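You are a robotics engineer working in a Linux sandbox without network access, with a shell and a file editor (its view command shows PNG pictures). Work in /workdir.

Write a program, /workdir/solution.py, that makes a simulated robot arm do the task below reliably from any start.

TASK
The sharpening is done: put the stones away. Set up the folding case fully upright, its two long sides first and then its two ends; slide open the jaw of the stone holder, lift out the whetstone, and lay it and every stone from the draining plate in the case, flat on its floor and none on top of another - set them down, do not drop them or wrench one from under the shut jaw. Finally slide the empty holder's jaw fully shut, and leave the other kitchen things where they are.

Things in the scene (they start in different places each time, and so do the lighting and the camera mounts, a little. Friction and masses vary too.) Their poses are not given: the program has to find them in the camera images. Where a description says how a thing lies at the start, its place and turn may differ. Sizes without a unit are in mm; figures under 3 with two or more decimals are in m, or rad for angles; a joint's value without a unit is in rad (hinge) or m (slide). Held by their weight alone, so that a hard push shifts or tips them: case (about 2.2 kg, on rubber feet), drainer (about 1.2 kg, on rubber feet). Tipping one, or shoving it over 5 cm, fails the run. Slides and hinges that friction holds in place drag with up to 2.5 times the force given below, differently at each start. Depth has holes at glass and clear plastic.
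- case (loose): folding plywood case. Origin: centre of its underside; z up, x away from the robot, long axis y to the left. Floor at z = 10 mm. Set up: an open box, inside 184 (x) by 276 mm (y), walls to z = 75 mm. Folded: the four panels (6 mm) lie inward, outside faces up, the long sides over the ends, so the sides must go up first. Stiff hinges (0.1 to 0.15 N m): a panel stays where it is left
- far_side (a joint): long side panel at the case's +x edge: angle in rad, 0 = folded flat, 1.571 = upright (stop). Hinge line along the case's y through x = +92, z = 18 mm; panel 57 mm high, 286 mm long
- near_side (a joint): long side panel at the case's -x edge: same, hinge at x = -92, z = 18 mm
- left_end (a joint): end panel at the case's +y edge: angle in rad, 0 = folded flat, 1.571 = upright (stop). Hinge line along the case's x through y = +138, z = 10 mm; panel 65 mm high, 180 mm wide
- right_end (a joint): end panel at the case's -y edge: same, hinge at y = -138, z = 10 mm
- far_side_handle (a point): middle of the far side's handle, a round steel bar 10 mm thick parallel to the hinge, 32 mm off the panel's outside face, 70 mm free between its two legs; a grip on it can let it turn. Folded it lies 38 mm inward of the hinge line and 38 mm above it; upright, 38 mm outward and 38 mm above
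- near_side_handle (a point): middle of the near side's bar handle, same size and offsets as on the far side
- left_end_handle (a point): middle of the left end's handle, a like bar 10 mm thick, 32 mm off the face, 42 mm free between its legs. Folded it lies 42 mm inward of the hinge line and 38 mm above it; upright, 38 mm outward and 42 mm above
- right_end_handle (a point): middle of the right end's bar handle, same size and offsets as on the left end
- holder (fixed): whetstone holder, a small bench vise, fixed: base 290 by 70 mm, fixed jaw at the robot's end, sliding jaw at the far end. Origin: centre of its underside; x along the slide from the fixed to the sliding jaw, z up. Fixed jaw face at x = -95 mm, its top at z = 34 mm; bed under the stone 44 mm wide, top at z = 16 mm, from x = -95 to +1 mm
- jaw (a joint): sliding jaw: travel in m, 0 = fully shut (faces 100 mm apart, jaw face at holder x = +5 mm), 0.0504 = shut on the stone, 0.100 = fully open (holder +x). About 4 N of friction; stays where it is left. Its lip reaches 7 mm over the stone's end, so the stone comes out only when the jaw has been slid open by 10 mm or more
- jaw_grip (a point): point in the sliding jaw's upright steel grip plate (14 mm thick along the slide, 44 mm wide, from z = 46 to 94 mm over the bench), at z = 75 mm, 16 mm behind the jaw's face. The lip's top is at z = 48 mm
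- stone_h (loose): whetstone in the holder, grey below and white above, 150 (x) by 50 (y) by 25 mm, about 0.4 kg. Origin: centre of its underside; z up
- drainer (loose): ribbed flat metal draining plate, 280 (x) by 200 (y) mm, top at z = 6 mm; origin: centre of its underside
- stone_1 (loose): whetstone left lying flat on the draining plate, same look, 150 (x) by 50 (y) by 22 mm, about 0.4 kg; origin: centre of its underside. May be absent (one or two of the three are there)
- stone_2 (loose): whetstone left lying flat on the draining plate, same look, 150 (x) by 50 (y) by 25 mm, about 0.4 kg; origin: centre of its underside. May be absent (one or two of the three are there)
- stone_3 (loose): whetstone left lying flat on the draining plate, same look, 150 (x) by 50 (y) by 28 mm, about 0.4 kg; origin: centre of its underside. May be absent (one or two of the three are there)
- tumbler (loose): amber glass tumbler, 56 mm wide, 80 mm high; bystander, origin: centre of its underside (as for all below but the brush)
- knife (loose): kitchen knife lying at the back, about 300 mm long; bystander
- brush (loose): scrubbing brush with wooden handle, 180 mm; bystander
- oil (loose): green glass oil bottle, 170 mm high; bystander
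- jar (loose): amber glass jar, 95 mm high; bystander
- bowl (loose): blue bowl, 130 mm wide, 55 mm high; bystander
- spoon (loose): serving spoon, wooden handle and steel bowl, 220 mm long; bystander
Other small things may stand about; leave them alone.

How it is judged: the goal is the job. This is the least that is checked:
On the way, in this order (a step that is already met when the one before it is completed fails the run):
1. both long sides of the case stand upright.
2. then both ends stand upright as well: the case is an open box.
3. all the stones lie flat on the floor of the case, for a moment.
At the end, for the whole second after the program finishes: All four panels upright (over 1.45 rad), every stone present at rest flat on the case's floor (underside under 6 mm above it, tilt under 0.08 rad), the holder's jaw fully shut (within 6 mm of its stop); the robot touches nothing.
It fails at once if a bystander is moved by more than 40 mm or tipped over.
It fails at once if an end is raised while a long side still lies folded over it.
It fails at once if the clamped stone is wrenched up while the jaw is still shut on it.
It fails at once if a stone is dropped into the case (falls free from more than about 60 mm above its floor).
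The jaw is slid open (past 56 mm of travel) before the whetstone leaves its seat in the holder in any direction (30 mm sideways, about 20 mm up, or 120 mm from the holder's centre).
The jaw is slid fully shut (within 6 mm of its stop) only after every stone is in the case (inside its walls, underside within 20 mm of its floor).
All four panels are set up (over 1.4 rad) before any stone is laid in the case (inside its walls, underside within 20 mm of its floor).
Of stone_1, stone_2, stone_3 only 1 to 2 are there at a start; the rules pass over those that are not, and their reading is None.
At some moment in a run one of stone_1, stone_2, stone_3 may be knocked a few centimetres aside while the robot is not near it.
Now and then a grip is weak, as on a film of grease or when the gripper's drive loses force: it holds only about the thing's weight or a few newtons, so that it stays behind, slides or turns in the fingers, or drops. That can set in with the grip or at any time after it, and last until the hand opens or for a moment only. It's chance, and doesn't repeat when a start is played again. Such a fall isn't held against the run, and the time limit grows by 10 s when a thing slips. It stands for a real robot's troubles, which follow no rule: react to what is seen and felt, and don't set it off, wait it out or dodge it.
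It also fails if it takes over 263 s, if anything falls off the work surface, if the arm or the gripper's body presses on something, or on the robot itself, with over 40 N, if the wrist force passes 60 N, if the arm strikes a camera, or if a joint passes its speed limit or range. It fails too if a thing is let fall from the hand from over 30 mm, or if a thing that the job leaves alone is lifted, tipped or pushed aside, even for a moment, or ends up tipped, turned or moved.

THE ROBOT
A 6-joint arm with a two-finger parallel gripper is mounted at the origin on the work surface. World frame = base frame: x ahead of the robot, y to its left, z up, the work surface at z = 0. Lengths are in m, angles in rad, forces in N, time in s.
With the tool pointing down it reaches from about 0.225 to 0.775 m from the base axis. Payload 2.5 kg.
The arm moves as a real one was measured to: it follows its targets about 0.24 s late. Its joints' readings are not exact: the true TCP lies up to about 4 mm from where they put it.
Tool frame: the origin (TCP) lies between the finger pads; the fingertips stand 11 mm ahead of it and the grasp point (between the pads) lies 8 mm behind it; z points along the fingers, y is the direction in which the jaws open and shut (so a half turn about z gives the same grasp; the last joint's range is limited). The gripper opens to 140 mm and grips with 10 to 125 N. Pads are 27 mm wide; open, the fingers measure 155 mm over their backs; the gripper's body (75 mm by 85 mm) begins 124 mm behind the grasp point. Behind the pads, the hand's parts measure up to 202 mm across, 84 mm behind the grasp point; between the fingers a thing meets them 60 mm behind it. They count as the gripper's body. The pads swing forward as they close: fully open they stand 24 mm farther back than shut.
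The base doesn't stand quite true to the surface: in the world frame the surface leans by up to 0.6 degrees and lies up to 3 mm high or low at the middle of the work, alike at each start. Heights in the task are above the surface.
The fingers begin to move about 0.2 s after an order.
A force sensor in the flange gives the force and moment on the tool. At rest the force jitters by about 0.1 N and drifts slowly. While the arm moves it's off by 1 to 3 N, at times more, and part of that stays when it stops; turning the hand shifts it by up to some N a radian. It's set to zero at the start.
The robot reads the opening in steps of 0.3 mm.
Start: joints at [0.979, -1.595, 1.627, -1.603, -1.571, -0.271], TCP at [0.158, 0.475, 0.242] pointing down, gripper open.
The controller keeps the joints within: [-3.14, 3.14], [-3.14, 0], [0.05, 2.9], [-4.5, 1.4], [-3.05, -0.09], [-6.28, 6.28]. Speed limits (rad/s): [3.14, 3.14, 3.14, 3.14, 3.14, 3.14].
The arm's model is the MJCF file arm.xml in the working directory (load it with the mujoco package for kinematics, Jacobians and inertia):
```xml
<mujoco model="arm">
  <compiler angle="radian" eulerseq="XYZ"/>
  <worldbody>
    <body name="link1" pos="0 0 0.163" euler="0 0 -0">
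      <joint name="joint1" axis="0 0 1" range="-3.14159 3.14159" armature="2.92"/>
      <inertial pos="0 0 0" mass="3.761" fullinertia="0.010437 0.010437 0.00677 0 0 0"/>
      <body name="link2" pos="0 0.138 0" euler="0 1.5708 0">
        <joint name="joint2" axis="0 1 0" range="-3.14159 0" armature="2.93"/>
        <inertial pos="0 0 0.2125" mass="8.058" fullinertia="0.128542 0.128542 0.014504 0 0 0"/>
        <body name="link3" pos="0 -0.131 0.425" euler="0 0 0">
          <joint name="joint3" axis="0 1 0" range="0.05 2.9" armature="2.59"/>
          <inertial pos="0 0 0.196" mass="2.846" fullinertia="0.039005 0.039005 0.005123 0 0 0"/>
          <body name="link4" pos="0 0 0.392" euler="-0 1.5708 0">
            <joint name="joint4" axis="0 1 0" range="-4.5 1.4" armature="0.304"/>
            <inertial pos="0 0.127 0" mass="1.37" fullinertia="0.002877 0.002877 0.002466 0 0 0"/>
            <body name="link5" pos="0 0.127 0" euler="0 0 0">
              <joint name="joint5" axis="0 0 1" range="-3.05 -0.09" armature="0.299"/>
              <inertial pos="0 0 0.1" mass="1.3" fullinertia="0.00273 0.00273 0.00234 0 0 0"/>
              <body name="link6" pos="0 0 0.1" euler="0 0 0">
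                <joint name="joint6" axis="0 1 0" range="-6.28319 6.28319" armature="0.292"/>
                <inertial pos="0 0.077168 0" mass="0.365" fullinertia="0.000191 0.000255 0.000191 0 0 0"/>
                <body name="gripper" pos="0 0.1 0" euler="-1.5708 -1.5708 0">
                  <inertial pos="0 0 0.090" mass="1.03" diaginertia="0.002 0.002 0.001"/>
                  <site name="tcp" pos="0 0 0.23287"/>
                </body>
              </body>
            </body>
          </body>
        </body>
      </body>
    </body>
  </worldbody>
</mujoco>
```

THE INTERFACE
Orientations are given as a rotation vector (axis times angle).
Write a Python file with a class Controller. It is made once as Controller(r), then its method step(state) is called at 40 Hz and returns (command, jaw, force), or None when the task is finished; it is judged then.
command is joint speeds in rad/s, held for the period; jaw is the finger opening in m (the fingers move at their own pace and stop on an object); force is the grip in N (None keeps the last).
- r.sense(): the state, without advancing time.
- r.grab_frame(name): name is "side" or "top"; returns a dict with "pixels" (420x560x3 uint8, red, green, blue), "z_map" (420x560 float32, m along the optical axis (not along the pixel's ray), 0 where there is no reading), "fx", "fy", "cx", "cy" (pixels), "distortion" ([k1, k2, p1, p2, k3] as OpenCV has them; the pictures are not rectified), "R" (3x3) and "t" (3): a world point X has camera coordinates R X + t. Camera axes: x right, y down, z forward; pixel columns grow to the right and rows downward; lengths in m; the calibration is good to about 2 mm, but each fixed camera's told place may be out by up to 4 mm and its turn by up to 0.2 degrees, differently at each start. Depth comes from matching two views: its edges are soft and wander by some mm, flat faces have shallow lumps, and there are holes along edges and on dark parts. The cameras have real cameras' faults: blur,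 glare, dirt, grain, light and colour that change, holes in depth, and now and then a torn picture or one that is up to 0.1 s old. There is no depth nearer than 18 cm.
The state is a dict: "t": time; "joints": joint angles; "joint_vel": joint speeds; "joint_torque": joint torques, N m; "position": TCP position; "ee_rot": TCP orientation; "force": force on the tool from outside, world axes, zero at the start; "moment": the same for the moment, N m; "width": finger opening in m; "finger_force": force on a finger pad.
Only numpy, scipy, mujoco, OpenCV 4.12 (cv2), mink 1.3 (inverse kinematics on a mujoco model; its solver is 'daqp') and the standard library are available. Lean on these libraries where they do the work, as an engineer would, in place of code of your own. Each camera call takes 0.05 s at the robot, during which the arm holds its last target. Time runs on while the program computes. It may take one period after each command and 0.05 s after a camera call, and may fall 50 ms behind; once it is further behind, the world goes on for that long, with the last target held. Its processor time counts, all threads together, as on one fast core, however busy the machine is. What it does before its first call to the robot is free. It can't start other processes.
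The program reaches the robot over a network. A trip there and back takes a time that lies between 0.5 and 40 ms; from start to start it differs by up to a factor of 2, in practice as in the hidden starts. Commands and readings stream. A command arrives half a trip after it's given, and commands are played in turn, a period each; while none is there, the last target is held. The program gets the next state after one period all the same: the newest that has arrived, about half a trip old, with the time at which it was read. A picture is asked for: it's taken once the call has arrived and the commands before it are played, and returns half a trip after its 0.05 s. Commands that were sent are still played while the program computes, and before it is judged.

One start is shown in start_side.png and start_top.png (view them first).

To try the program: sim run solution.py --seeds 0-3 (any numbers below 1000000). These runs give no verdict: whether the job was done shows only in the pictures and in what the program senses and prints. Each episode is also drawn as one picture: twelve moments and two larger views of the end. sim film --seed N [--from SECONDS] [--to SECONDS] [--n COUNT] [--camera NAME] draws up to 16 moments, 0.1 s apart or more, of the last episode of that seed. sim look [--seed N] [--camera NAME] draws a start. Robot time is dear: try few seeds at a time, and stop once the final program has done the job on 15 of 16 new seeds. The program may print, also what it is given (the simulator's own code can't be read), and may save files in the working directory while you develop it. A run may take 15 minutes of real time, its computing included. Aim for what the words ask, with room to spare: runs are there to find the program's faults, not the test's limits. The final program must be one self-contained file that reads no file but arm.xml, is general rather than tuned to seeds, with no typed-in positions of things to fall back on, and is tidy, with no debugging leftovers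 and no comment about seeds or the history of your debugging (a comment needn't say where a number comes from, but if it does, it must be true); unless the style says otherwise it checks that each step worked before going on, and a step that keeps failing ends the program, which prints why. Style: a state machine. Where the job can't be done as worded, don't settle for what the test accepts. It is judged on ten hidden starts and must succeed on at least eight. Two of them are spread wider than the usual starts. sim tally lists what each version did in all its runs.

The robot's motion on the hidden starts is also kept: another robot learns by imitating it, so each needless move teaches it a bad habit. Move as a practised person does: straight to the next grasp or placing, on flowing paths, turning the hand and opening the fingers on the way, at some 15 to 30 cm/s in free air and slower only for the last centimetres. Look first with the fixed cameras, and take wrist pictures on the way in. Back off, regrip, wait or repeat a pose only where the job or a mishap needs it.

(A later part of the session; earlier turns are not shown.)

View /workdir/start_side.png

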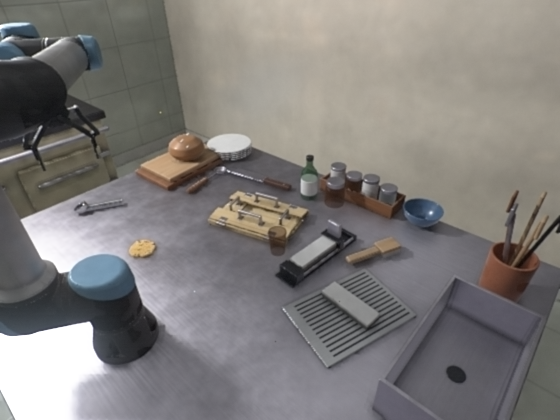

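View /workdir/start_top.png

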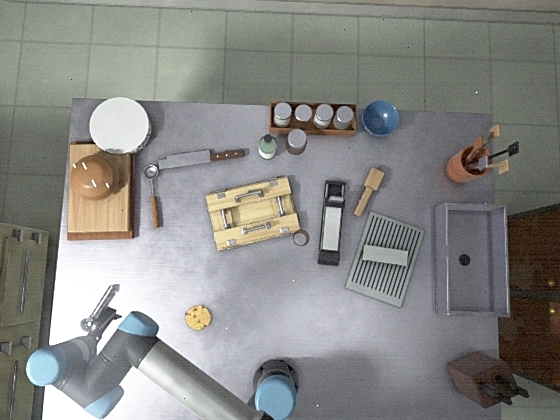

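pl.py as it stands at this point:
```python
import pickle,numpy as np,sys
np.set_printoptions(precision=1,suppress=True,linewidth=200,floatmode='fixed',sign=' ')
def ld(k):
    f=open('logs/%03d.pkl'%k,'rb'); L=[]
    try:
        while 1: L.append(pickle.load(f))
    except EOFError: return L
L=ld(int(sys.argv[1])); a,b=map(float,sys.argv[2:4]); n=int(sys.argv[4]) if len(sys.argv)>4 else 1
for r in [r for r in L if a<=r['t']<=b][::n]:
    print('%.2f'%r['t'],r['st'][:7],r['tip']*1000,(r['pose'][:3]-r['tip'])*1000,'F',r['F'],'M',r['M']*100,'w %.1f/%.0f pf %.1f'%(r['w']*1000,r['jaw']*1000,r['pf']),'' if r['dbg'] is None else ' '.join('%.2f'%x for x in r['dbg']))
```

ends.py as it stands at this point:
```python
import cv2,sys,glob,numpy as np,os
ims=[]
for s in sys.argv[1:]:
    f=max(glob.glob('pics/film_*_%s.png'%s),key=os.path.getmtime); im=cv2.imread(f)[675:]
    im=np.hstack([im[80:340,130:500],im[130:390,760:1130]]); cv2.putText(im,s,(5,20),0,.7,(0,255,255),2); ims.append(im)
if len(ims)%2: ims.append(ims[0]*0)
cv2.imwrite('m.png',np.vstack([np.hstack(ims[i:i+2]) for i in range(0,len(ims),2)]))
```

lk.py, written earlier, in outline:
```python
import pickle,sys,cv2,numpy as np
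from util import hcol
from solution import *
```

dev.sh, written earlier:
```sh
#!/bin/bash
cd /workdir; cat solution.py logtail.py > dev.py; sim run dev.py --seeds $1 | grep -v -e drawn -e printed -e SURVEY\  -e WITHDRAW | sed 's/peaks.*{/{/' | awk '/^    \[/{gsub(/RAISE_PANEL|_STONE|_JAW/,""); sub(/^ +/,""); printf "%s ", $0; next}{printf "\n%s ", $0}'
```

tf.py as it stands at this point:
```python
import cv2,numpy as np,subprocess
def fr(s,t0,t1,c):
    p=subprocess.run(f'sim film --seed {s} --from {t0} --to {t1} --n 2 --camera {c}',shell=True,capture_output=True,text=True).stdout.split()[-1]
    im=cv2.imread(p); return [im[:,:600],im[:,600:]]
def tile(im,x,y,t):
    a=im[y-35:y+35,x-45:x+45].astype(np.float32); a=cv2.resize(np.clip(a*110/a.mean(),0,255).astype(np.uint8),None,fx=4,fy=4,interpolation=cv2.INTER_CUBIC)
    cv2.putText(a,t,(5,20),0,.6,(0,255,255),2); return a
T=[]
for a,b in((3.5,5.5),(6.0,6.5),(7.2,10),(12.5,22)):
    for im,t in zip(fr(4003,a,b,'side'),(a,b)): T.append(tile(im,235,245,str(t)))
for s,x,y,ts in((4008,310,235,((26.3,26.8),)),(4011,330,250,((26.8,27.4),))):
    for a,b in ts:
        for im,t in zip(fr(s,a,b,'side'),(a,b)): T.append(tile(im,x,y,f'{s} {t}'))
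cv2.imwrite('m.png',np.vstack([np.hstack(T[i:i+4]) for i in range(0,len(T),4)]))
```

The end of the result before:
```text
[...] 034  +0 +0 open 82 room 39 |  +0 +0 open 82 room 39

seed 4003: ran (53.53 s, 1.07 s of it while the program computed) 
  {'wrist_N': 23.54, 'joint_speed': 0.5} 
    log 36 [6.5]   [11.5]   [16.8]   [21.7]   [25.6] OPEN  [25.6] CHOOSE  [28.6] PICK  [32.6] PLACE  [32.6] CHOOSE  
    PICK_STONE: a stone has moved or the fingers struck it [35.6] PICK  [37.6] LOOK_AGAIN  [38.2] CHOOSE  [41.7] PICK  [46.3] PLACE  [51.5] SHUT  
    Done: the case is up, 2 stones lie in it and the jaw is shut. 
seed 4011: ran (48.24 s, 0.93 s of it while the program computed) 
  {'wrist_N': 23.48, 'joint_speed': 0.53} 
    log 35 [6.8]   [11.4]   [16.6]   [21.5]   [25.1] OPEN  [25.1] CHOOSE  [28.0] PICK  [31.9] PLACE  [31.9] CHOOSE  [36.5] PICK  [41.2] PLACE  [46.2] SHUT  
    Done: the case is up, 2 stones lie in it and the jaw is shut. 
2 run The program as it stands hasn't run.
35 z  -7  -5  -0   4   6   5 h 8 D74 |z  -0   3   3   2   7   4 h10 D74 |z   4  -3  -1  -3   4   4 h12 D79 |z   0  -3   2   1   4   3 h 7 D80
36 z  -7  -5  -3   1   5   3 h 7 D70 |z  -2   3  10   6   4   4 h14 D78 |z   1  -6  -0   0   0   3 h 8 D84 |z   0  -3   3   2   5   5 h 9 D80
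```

```bash
cd /workdir && sim tally dev.py | tail -1; (cat solution.py logtail.py; cat <<'E'
_C2=Controller
class Controller(_C2):
    def grasps(self,stone):
        return [g for g in super().grasps(stone) if abs(stone.local(g.point)[0]+.04)<.002]
    def step(self,state):
        if self.stowed and self.state.name=='PICK_STONE' and self.arm.tip[2]>.11: return None
        return super().step(state)
E
) > dev.py; sim run dev.py --seeds 4011 | grep -v -e drawn -e printed; sim tally dev.py | tail -1; python pl.py 37 27 33.5 4 | cut -c1-150; sim film --seed 4011 --from 27.5 --to 33 --n 4 --camera side
```

```text
version 24, dev.py as it stands: 2 runs, on seeds 4003,4011; peak wrist force 24 N, highest fall 0 mm, largest shift of a thing to be left alone 0 mm
seed 4011: ran (34.25 s, 0.95 s of it while the program computed)
  peaks (forces smoothed over 0.04 s; joint_speed as a share of its limit): {'wrist_N': 22.77, 'joint_speed': 0.53}
    log 37
    [1.2] SURVEY 
    [6.8] RAISE_PANEL 
    [11.4] RAISE_PANEL 
    [16.6] RAISE_PANEL 
    [21.5] RAISE_PANEL 
    [25.1] OPEN_JAW 
    [25.2] CHOOSE_STONE 
    [28.3] PICK_STONE 
    [32.1] PLACE_STONE 
    [32.1] CHOOSE_STONE 
1 run
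version 25, dev.py as it stands: 1 runs, on seeds 4011; peak wrist force 23 N, highest fall 0 mm, largest shift of a thing to be left alone 0 mm
27.01 PICK_ST [497.1 -82.1  74.1] [  0.4  -0.0 -24.1] F [ 0.7  0.5 -0.3] M [-4.7 -1.2 -8.2] w 81.5/82 pf 0.0 
27.11 PICK_ST [496.9 -82.0  54.8] [  0.6  -0.1 -13.8] F [ 0.9 -0.5 -0.7] M [-3.2 -2.1 -7.7] w 81.5/82 pf 0.0 
27.21 PICK_ST [496.9 -82.0  42.9] [ 0.6 -0.1 -8.0] F [ 0.0 -0.6 -0.1] M [-2.8 -1.2 -7.8] w 81.5/82 pf 0.0 
27.31 PICK_ST [497.2 -82.0  36.1] [ 0.3 -0.1 -7.2] F [-1.1  0.3  0.4] M [-2.9 -0.6 -7.2] w 81.5/82 pf 0.0 
27.41 PICK_ST [497.3 -82.1  30.4] [ 0.1 -0.0 -7.1] F [-0.9  0.3  1.2] M [-2.5 -1.3 -7.0] w 81.5/82 pf 0.0 
27.51 PICK_ST [497.4 -82.1  24.7] [ 0.1 -0.0 -3.6] F [-0.2  0.7  0.2] M [-3.8 -1.9 -6.1] w 81.5/82 pf 0.0 
27.61 PICK_ST [497.3 -82.0  21.2] [ 0.2 -0.0 -0.2] F [ 0.4  0.1  0.1] M [-3.2 -2.4 -6.5] w 81.5/76 pf 0.0 
27.71 PICK_ST [497.3 -82.1  20.6] [ 0.1 -0.0  0.4] F [-0.1 -0.2 -0.0] M [-1.8 -2.8 -7.9] w 81.5/67 pf 0.0 
27.81 PICK_ST [497.4 -82.1  20.8] [ 0.1  0.0  0.2] F [-0.2 -0.3  0.0] M [-2.0 -1.1 -7.2] w 78.4/59 pf 0.0 
27.91 PICK_ST [497.4 -82.1  20.9] [ 0.0  0.0  0.1] F [-0.4  0.1  0.0] M [-2.8 -1.4 -6.7] w 70.4/51 pf 0.0 
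28.01 PICK_ST [497.5 -82.1  21.0] [ 0.0 -0.0  0.0] F [-0.3 -0.0 -0.1] M [-3.8 -1.4 -8.0] w 62.1/43 pf 0.0 
28.11 PICK_ST [497.5 -81.7  21.0] [ 0.0  1.6  0.0] F [-1.9  9.9  7.8] M [ 309.5   39.0    8.8] w 54.4/35 pf 4.0 
28.21 PICK_ST [497.8 -80.9  21.5] [-0.3  0.4 -0.5] F [-5.4 -0.2 13.0] M [  25.3  178.0   25.2] w 47.9/27 pf 44.4 
28.31 PLACE_S [497.8 -80.8  21.6] [-0.1  0.3 -0.3] F [-0.1 -0.3 -0.0] M [-21.2 100.7  19.8] w 47.9/0 pf 44.5 
28.41 PLACE_S [497.7 -80.8  21.6] [ 1.7  0.2  3.6] F [ 1.1 -0.1 -3.6] M [-31.9  62.7   4.9] w 47.9/0 pf 44.8 
28.51 PLACE_S [498.3 -80.4  23.4] [ 2.6 -0.2 11.8] F [-0.2  0.9 -1.9] M [ 1.2 33.1 -7.1] w 47.9/0 pf 45.7 
28.61 PLACE_S [499.7 -80.3  30.8] [ 1.7 -0.3 22.4] F [ 0.1  0.6 -1.0] M [-3.0 17.8 -6.2] w 47.9/0 pf 45.7 
28.71 PLACE_S [500.6 -80.4  45.9] [ 1.0 -0.3 32.6] F [ 0.4  0.7  0.6] M [-3.8 16.4 -8.1] w 47.9/0 pf 45.7 
28.81 PLACE_S [500.9 -80.5  68.9] [ 0.6 -0.1 33.4] F [ 0.2 -0.1  0.8] M [-3.2 18.8 -7.3] w 47.9/0 pf 45.7 
28.91 PLACE_S [501.4 -80.5  94.4] [  0.1   4.7  24.9] F [-1.1 -0.1 -0.4] M [-9.5 15.6 -8.8] w 47.9/0 pf 45.8 
29.01 PLACE_S [501.3 -77.9 114.2] [-0.2 18.2 17.1] F [ 0.0 -1.3  0.1] M [-40.2  17.3 -11.1] w 47.9/0 pf 45.8 
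29.11 PLACE_S [501.0 -66.0 128.1] [-0.4 31.8  9.9] F [ 0.6 -0.5  0.0] M [-46.7  16.2 -10.9] w 47.9/0 pf 45.7 
29.21 PLACE_S [500.7 -43.3 136.5] [-0.5 36.6  3.3] F [-0.4  0.8  0.2] M [-18.6  16.4  -8.0] w 47.9/0 pf 45.7 
29.31 PLACE_S [500.1 -15.9 139.8] [-0.5 36.9  0.2] F [ 2.4  0.7 -0.5] M [-5.2 16.6 -8.1] w 47.9/0 pf 45.7 
29.41 PLACE_S [ 499.5   12.1  140.2] [-0.4 36.4 -0.2] F [ 0.1  0.4 -0.1] M [ -4.6  16.9 -10.1] w 47.9/0 pf 45.7 
29.51 PLACE_S [ 498.9   39.9  140.0] [-0.3 36.2  0.0] F [-0.9 -0.5  0.4] M [-5.0 18.0 -9.7] w 47.9/0 pf 45.7 
29.61 PLACE_S [ 498.3   67.6  139.7] [-0.2 36.1  0.3] F [ 1.2  0.8 -0.4] M [-6.3 18.3 -8.4] w 47.9/0 pf 45.7 
29.71 PLACE_S [ 497.8   95.2  139.6] [-0.1 36.0  0.4] F [-0.4  0.3 -0.3] M [-7.5 18.0 -8.9] w 47.9/0 pf 45.7 
29.81 PLACE_S [ 497.3  122.8  139.6] [-0.2 36.0 -0.6] F [-0.1 -0.9 -0.5] M [-6.4 16.4 -8.9] w 47.9/0 pf 45.7 
29.91 PLACE_S [ 496.8  150.3  139.1] [-0.2 35.3 -4.7] F [ 0.9  0.7  0.2] M [-6.9 17.1 -8.6] w 47.9/0 pf 45.7 
30.01 PLACE_S [ 496.5  177.5  135.9] [ -0.2  28.4 -11.7] F [ 0.3  0.0  0.7] M [ 3.9 15.0 -8.6] w 47.9/0 pf 45.8 
30.11 PLACE_S [ 496.0  200.6  127.7] [  0.1  13.7 -18.4] F [-1.2 -0.1 -0.4] M [32.4 17.3 -7.0] w 47.9/0 pf 45.8 
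30.21 PLACE_S [ 495.7  213.3  114.2] [  0.4   1.8 -25.9] F [ 0.5 -0.6 -0.3] M [29.7 18.0 -7.0] w 47.9/0 pf 45.8 
30.31 PLACE_S [ 495.8  216.2   95.3] [  0.3  -1.1 -26.9] F [-0.3 -0.1 -0.6] M [ 1.5 12.5 -6.6] w 47.9/0 pf 45.8 
30.41 PLACE_S [ 495.4  215.9   74.1] [  0.7  -0.8 -17.8] F [-0.2  0.2 -0.1] M [-9.2 17.6 -9.4] w 47.9/0 pf 45.7 
30.51 PLACE_S [ 495.2  215.4   58.8] [ 0.9 -0.3 -9.1] F [ 0.1  0.0 -0.0] M [-9.3 17.0 -8.7] w 47.9/0 pf 45.7 
30.61 PLACE_S [ 495.4  215.2   50.4] [ 0.7 -0.1 -6.8] F [ 1.3  0.5  1.0] M [-10.0  18.0  -9.9] w 47.9/0 pf 45.7 
30.71 PLACE_S [ 495.5  215.1   44.5] [ 0.6  0.0 -6.8] F [ 0.8  0.6  2.0] M [-10.1  15.0  -9.0] w 47.9/0 pf 45.7 
30.81 PLACE_S [ 495.5  215.0   38.7] [ 0.5  0.1 -6.3] F [ 0.3  0.5  2.4] M [-9.6 16.9 -8.4] w 47.9/0 pf 45.7 
30.91 PLACE_S [ 495.5  215.0   33.2] [ 0.5  0.1 -3.7] F [ 0.5  0.4  1.0] M [-8.5 16.6 -9.9] w 47.9/0 pf 45.7 
31.01 PLACE_S [ 495.5  215.0   29.6] [ 0.6  0.1 -2.7] F [ 0.2  0.2  1.7] M [-9.5 17.2 -9.7] w 47.9/0 pf 45.7 
31.11 PLACE_S [ 495.6  215.0   27.1] [ 0.5  0.1 -2.7] F [-0.1  0.2  1.8] M [-10.4  15.8  -8.3] w 47.9/0 pf 45.7 
31.21 PLACE_S [ 495.6  215.0   24.6] [ 0.5  0.1 -2.8] F [-0.1  0.6  2.1] M [-9.1 14.8 -7.4] w 47.9/0 pf 45.7 
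31.31 PLACE_S [ 495.6  215.0   22.1] [ 0.5  0.1 -2.3] F [ 0.1  0.5  1.6] M [ -9.4  16.6 -10.0] w 47.9/0 pf 45.7 
31.41 PLACE_S [ 495.6  215.0   19.8] [ 0.5  0.1 -1.3] F [ 0.2 -0.1  1.3] M [-10.3  16.6  -9.6] w 47.9/0 pf 45.7 
31.51 PLACE_S [ 495.6  215.0   18.3] [ 0.5  0.1 -1.2] F [ 0.4  0.4  1.3] M [-9.5 14.5 -9.6] w 47.9/0 pf 45.7 
31.61 PLACE_S [ 495.6  215.0   17.1] [ 0.5  0.1 -1.2] F [-0.8  0.6  2.1] M [-6.2 19.0 -7.6] w 47.9/0 pf 45.9 
31.71 PLACE_S [ 495.8  215.0   15.9] [ 0.0  0.0  0.0] F [-6.0 -1.9 15.3] M [-34.1 185.3  -4.3] w 47.9/0 pf 47.0 
32.09 PICK_ST [ 495.7  214.9   15.9] [ 0.0  0.0  0.0] F [ 4.2  1.2 -7.9] M [-2.1 -1.3 -9.0] w 64.1/64 pf 0.0 
32.19 PICK_ST [ 495.7  215.0   15.9] [ 0.0  0.0  2.0] F [-0.0  0.2 -0.1] M [-3.2 -3.1 -9.1] w 64.1/64 pf 0.0 
32.29 PICK_ST [ 495.6  214.9   16.9] [ 0.1  0.0  9.9] F [ 0.0  0.1 -0.6] M [ -3.2  -3.3 -10.6] w 64.1/64 pf 0.0 
32.39 PICK_ST [ 495.4  214.9   23.1] [  0.3   0.1  20.7] F [ 0.4  0.3 -0.3] M [-2.6 -3.0 -8.0] w 64.1/64 pf 0.0 
32.49 PICK_ST [ 495.4  214.9   37.3] [  0.3   0.1  30.1] F [ 1.3 -0.2  0.3] M [-3.4 -2.1 -8.9] w 64.1/64 pf 0.0 
32.59 PICK_ST [ 495.6  214.9   59.0] [ 0.0 -1.2 28.6] F [-1.0 -0.1  0.8] M [-3.4 -3.3 -8.8] w 64.1/82 pf 0.0 
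32.69 PICK_ST [ 495.9  214.3   81.4] [ -1.1 -10.6  20.5] F [ 1.0  0.6  0.8] M [ 7.8 -2.1 -9.1] w 64.1/82 pf 0.0 
32.79 PICK_ST [ 495.2  207.8   98.1] [ -2.4 -25.6  13.3] F [-0.9 -0.1 -0.0] M [19.4 -3.1 -9.1] w 64.1/82 pf 0.0 
32.89 PICK_ST [ 493.6  190.1  109.3] [ -3.2 -34.7   6.0] F [ 0.1 -0.1  0.4] M [12.7 -0.9 -9.8] w 80.9/82 pf 0.0 
picture: /workdir/pics/part_46_4011.png
```

```bash
cd /workdir && md5sum solution.py; sim run solution.py --seeds 5000-5007 | grep -v -e drawn -e printed | sed 's/peaks.*{/{/'; sim tally | tail -1; python ends.py 5000 5001 5002 5003 5004 5005 5006 5007
```

View /workdir/m.png

```text
4bd22782004df938ac22a95237cfc96e  solution.py
seed 5000: stopped at 41.42 s: the force at the wrist passed 60 N (41.42 s, 1.18 s of it while the program computed)
  {'wrist_N': 61.17, 'joint_speed': 0.49}
    PICK_STONE: a stone has moved or the fingers struck it
seed 5001: ran (60.23 s, 1.37 s of it while the program computed)
  {'wrist_N': 27.2, 'joint_speed': 0.5}
    PICK_STONE: a stone has moved or the fingers struck it
    Done: the case is up, 3 stones lie in it and the jaw is shut.
seed 5002: ran (48.01 s, 0.97 s of it while the program computed)
  {'wrist_N': 22.38, 'joint_speed': 0.5}
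    Done: the case is up, 2 stones lie in it and the jaw is shut.
seed 5003: ran (57.74 s, 1.18 s of it while the program computed)
  {'wrist_N': 23.55, 'joint_speed': 0.5}
    Done: the case is up, 3 stones lie in it and the jaw is shut.
seed 5004: ran (48.23 s, 0.95 s of it while the program computed)
  {'wrist_N': 25.57, 'joint_speed': 0.5}
    Done: the case is up, 2 stones lie in it and the jaw is shut.
seed 5005: ran (64.07 s, 1.11 s of it while the program computed)
  {'wrist_N': 22.24, 'joint_speed': 0.49}
    PLACE_STONE: the stone stayed behind
    PLACE_STONE: the stone stayed behind
    Done: the case is up, 3 stones lie in it and the jaw is shut.
seed 5006: ran (47.35 s, 0.98 s of it while the program computed)
  {'wrist_N': 22.97, 'joint_speed': 0.51}
    Done: the case is up, 2 stones lie in it and the jaw is shut.
seed 5007: ran (58.57 s, 1.12 s of it while the program computed)
  {'wrist_N': 24.32, 'joint_speed': 0.49}
    Done: the case is up, 3 stones lie in it and the jaw is shut.
8 run
version 26, solution.py as it stands: 8 runs, on seeds 5000-5007; peak wrist force 61 N, highest fall 0 mm, largest shift of a thing to be left alone 0 mm
```

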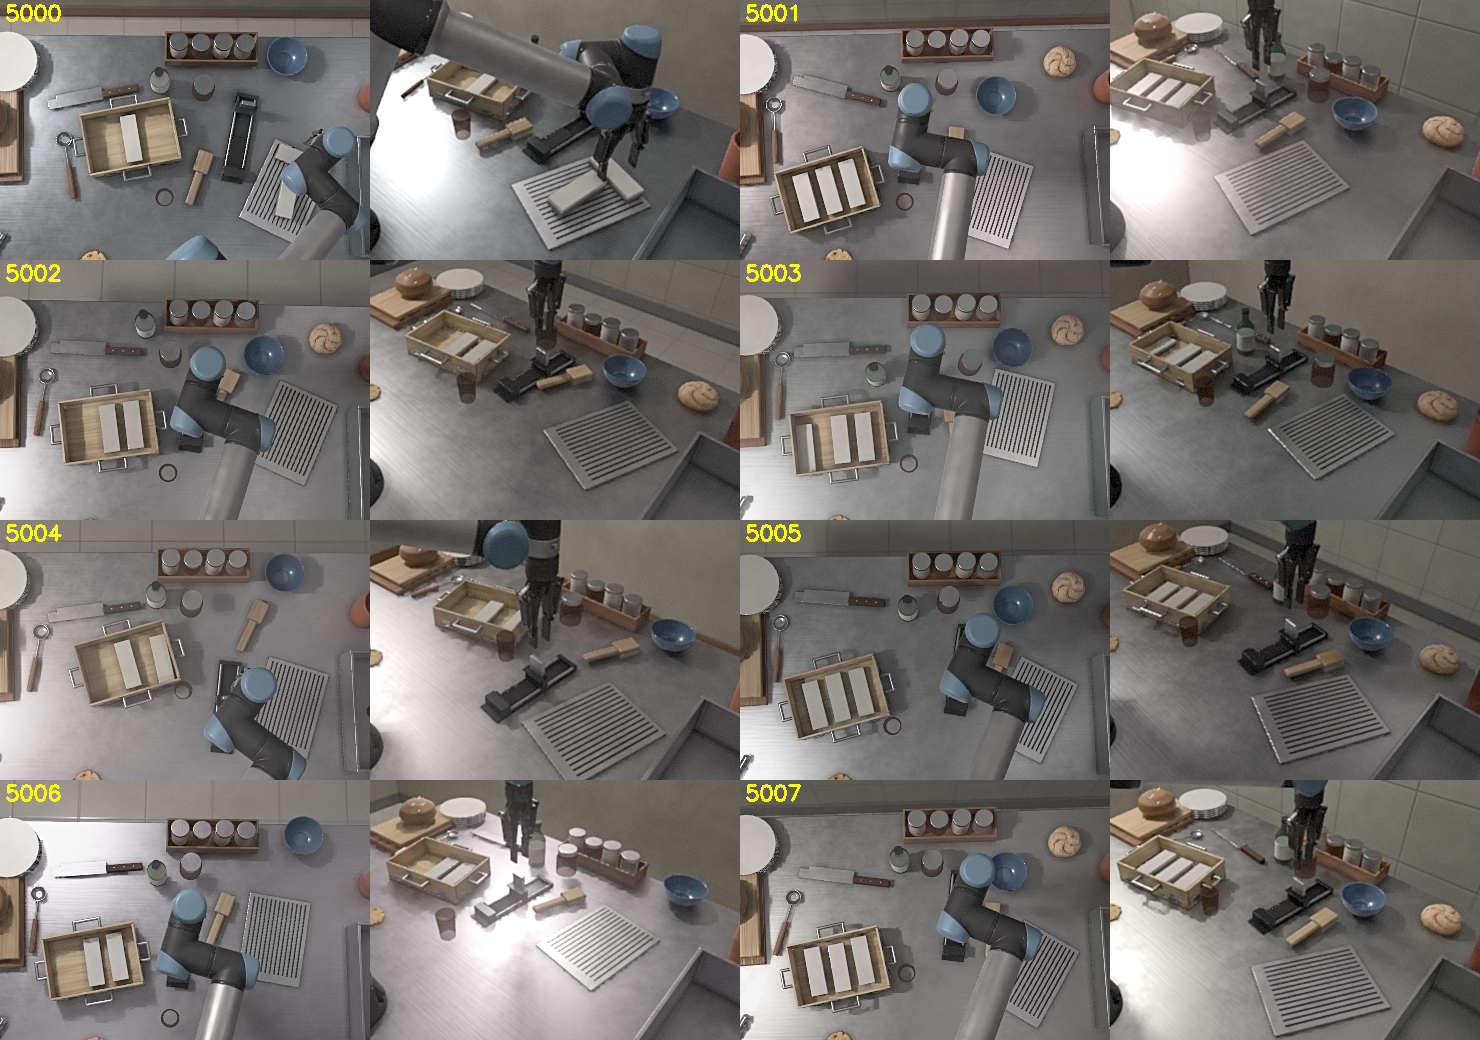

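```bash
cd /workdir && cat > tf.py <<'E'
import cv2,numpy as np,subprocess,sys
def fr(s,t0,t1,c):
    p=subprocess.run(f'sim film --seed {s} --from {t0} --to {t1} --n 2 --camera {c}',shell=True,capture_output=True,text=True).stdout.split()[-1]
    im=cv2.imread(p); return [im[:,:600],im[:,600:]]
def tile(im,x,y,t):
    a=im[y-45:y+45,x-60:x+60].astype(np.float32); a=cv2.resize(np.clip(a*110/a.mean(),0,255).astype(np.uint8),None,fx=3,fy=3,interpolation=cv2.INTER_CUBIC)
    cv2.putText(a,t,(5,20),0,.6,(0,255,255),2); return a
T=[]
for s,c,x,y,ts in eval(sys.argv[1]):
    for a,b in zip(ts[::2],ts[1::2]):
        for im,t in zip(fr(s,a,b,c),(a,b)): T.append(tile(im,x,y,f'{s} {t}'))
cv2.imwrite('m.png',np.vstack([np.hstack(T[i:i+4]) for i in range(0,len(T),4)]))
E
python tf.py "[(5000,'top',420,260,(0,33,38,41.4)),(5000,'side',380,315,(33,35.5,36.2,37,38,40.5,41.1,41.4)),(5003,'top',230,255,(44,47,53,57.5)),(5003,'side',205,215,(44,47,53,57.5))]"
```

View /workdir/m.png

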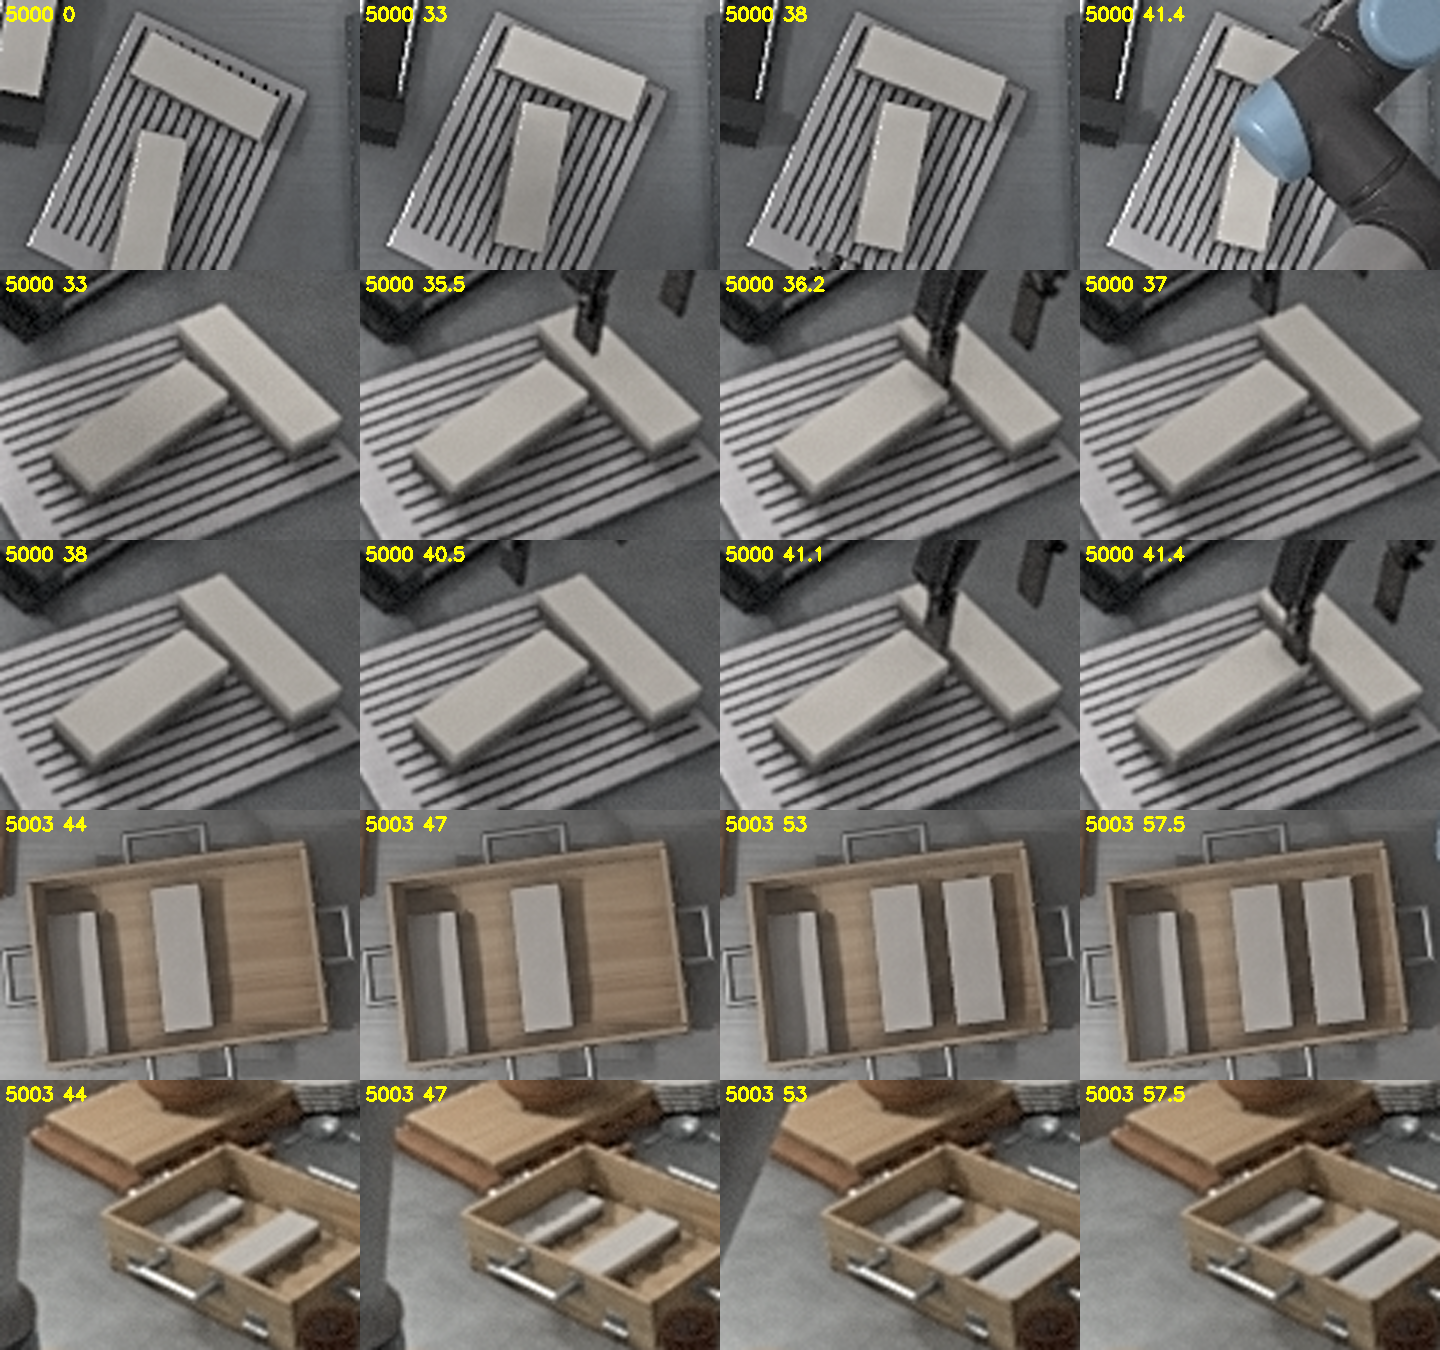

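```bash
cd /workdir && ./dev.sh 5000; ls looks | grep ^038; cat > c5.py <<'E'
from lk import *
import glob
np.set_printoptions(precision=3,suppress=True)
for n in sorted(glob.glob('looks/038_*.pkl')):
    sc=scene(n[6:-4]); print(n,sc.found)
    rise = sc.heights - sc.ground
    risen = sc.heights * np.clip(rise / 0.012, 0.0, 1.0)
    risen *= STONE_THICK / np.maximum(cv2.dilate(risen, np.ones((7, 7), np.uint8)), STONE_THICK)
    for guess, misfit in find_relief(risen, STONE_RELIEF, np.radians(np.arange(-90, 90, 10)), 6):
        face=guess.point(STONE_FACE); guess.origin[2] = np.median(sample(sc.heights, face))
        stone, support = sc.top.fit_edges(STONE_EDGES, guess, swing=0.14)
        print('  ',guess.origin,'%.2f m%.2f s%.2f rise %.3f'%(guess.yaw,misfit,support,np.median(sample(rise,face))),stone.origin-guess.origin)
E
python c5.py
```

```text

seed 5000: stopped at 41.43 s: the force at the wrist passed 60 N (41.43 s, 1.19 s of it while the program computed) 
  {'wrist_N': 61.17, 'joint_speed': 0.49} 
    log 38 [7.2]   [11.7]   [16.9]   [21.8]   [25.5] OPEN  [25.5] CHOOSE  [28.6] PICK  [32.5] PLACE  [32.6] CHOOSE  
    PICK_STONE: a stone has moved or the fingers struck it [36.2] PICK  [38.4] LOOK_AGAIN  [39.0] CHOOSE  
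1 run 038_1.pkl
038_2.pkl
038_3.pkl
looks/038_1.pkl [(array([ 0.519, -0.376,  0.029]), np.float64(1.1008642178632644))]
   [ 0.52  -0.38   0.029] 1.05 m0.17 s0.56 rise 0.029 [-0.001  0.004  0.   ]
   [ 0.4   -0.315  0.032] -0.17 m0.18 s0.50 rise 0.032 [-0.002  0.     0.   ]
   [ 0.555 -0.185  0.04 ] -0.17 m0.34 s0.43 rise 0.040 [-0.005  0.003  0.   ]
   [ 0.465 -0.75   0.079] 0.00 m0.38 s0.37 rise 0.079 [ 0.    -0.013  0.   ]
   [0.945 0.005 0.068] 0.00 m0.41 s0.45 rise 0.068 [-0.009 -0.001  0.   ]
   [ 0.615 -0.195  0.041] -0.17 m0.41 s0.48 rise 0.041 [0.002 0.001 0.   ]
looks/038_2.pkl [(array([ 0.534, -0.383,  0.029]), np.float64(1.1867304763960307))]
   [ 0.535 -0.385  0.029] 1.22 m0.13 s0.59 rise 0.023 [-0.001  0.002  0.   ]
   [ 0.425 -0.35   0.029] -0.17 m0.60 s0.69 rise 0.015 [0.   0.01 0.  ]
   [ 0.51  -0.345  0.028] 0.17 m0.60 s0.37 rise 0.018 [0.    0.005 0.   ]
   [0.65  0.595 0.123] -0.52 m0.73 s0.20 rise 0.003 [-0.007  0.002  0.   ]
   [0.915 0.525 0.042] 0.87 m0.79 s0.07 rise 0.002 [-0.002 -0.002  0.   ]
   [0.6   0.15  0.071] -1.57 m0.79 s0.47 rise 0.061 [-0.004  0.001  0.   ]
looks/038_3.pkl [(array([ 0.534, -0.383,  0.029]), np.float64(1.1867304763960307))]
   [ 0.535 -0.385  0.029] 1.22 m0.14 s0.60 rise 0.023 [-0.001  0.002  0.   ]
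   [0.605 0.155 0.035] 0.17 m0.27 s0.51 rise 0.025 [-0.009 -0.002  0.   ]
   [0.565 0.15  0.035] 0.17 m0.59 s0.38 rise 0.024 [ 0.003 -0.002  0.   ]
   [ 0.51  -0.35   0.029] 0.17 m0.60 s0.36 rise 0.020 [-0.004  0.003  0.   ]
   [0.505 0.645 0.041] -0.70 m0.75 s0.24 rise 0.002 [-0.001  0.002  0.   ]
   [0.87  0.63  0.045] 1.05 m0.76 s0.00 rise 0.002 [0. 0. 0.]
```

```bash
cd /workdir && python lk.py 038_1 038_3; python -c "
from lk import *
sc=scene('038_1');print(sc.top.fair_edge)
H=np.clip(sc.heights,-.01,.1)
for rel,ed in((CASE_RELIEF,CASE_EDGES),(HOLDER_RELIEF,HOLDER_EDGES)):
    (g,mf),=find_relief(H,rel,np.radians(np.arange(-90,90,6)),1); f,s=sc.top.fit_edges(ed,g);print(mf,s)"
```

View /workdir/m.png

```text
0.081459455
0.15033728 0.43446624
0.07048321 0.6728075
```

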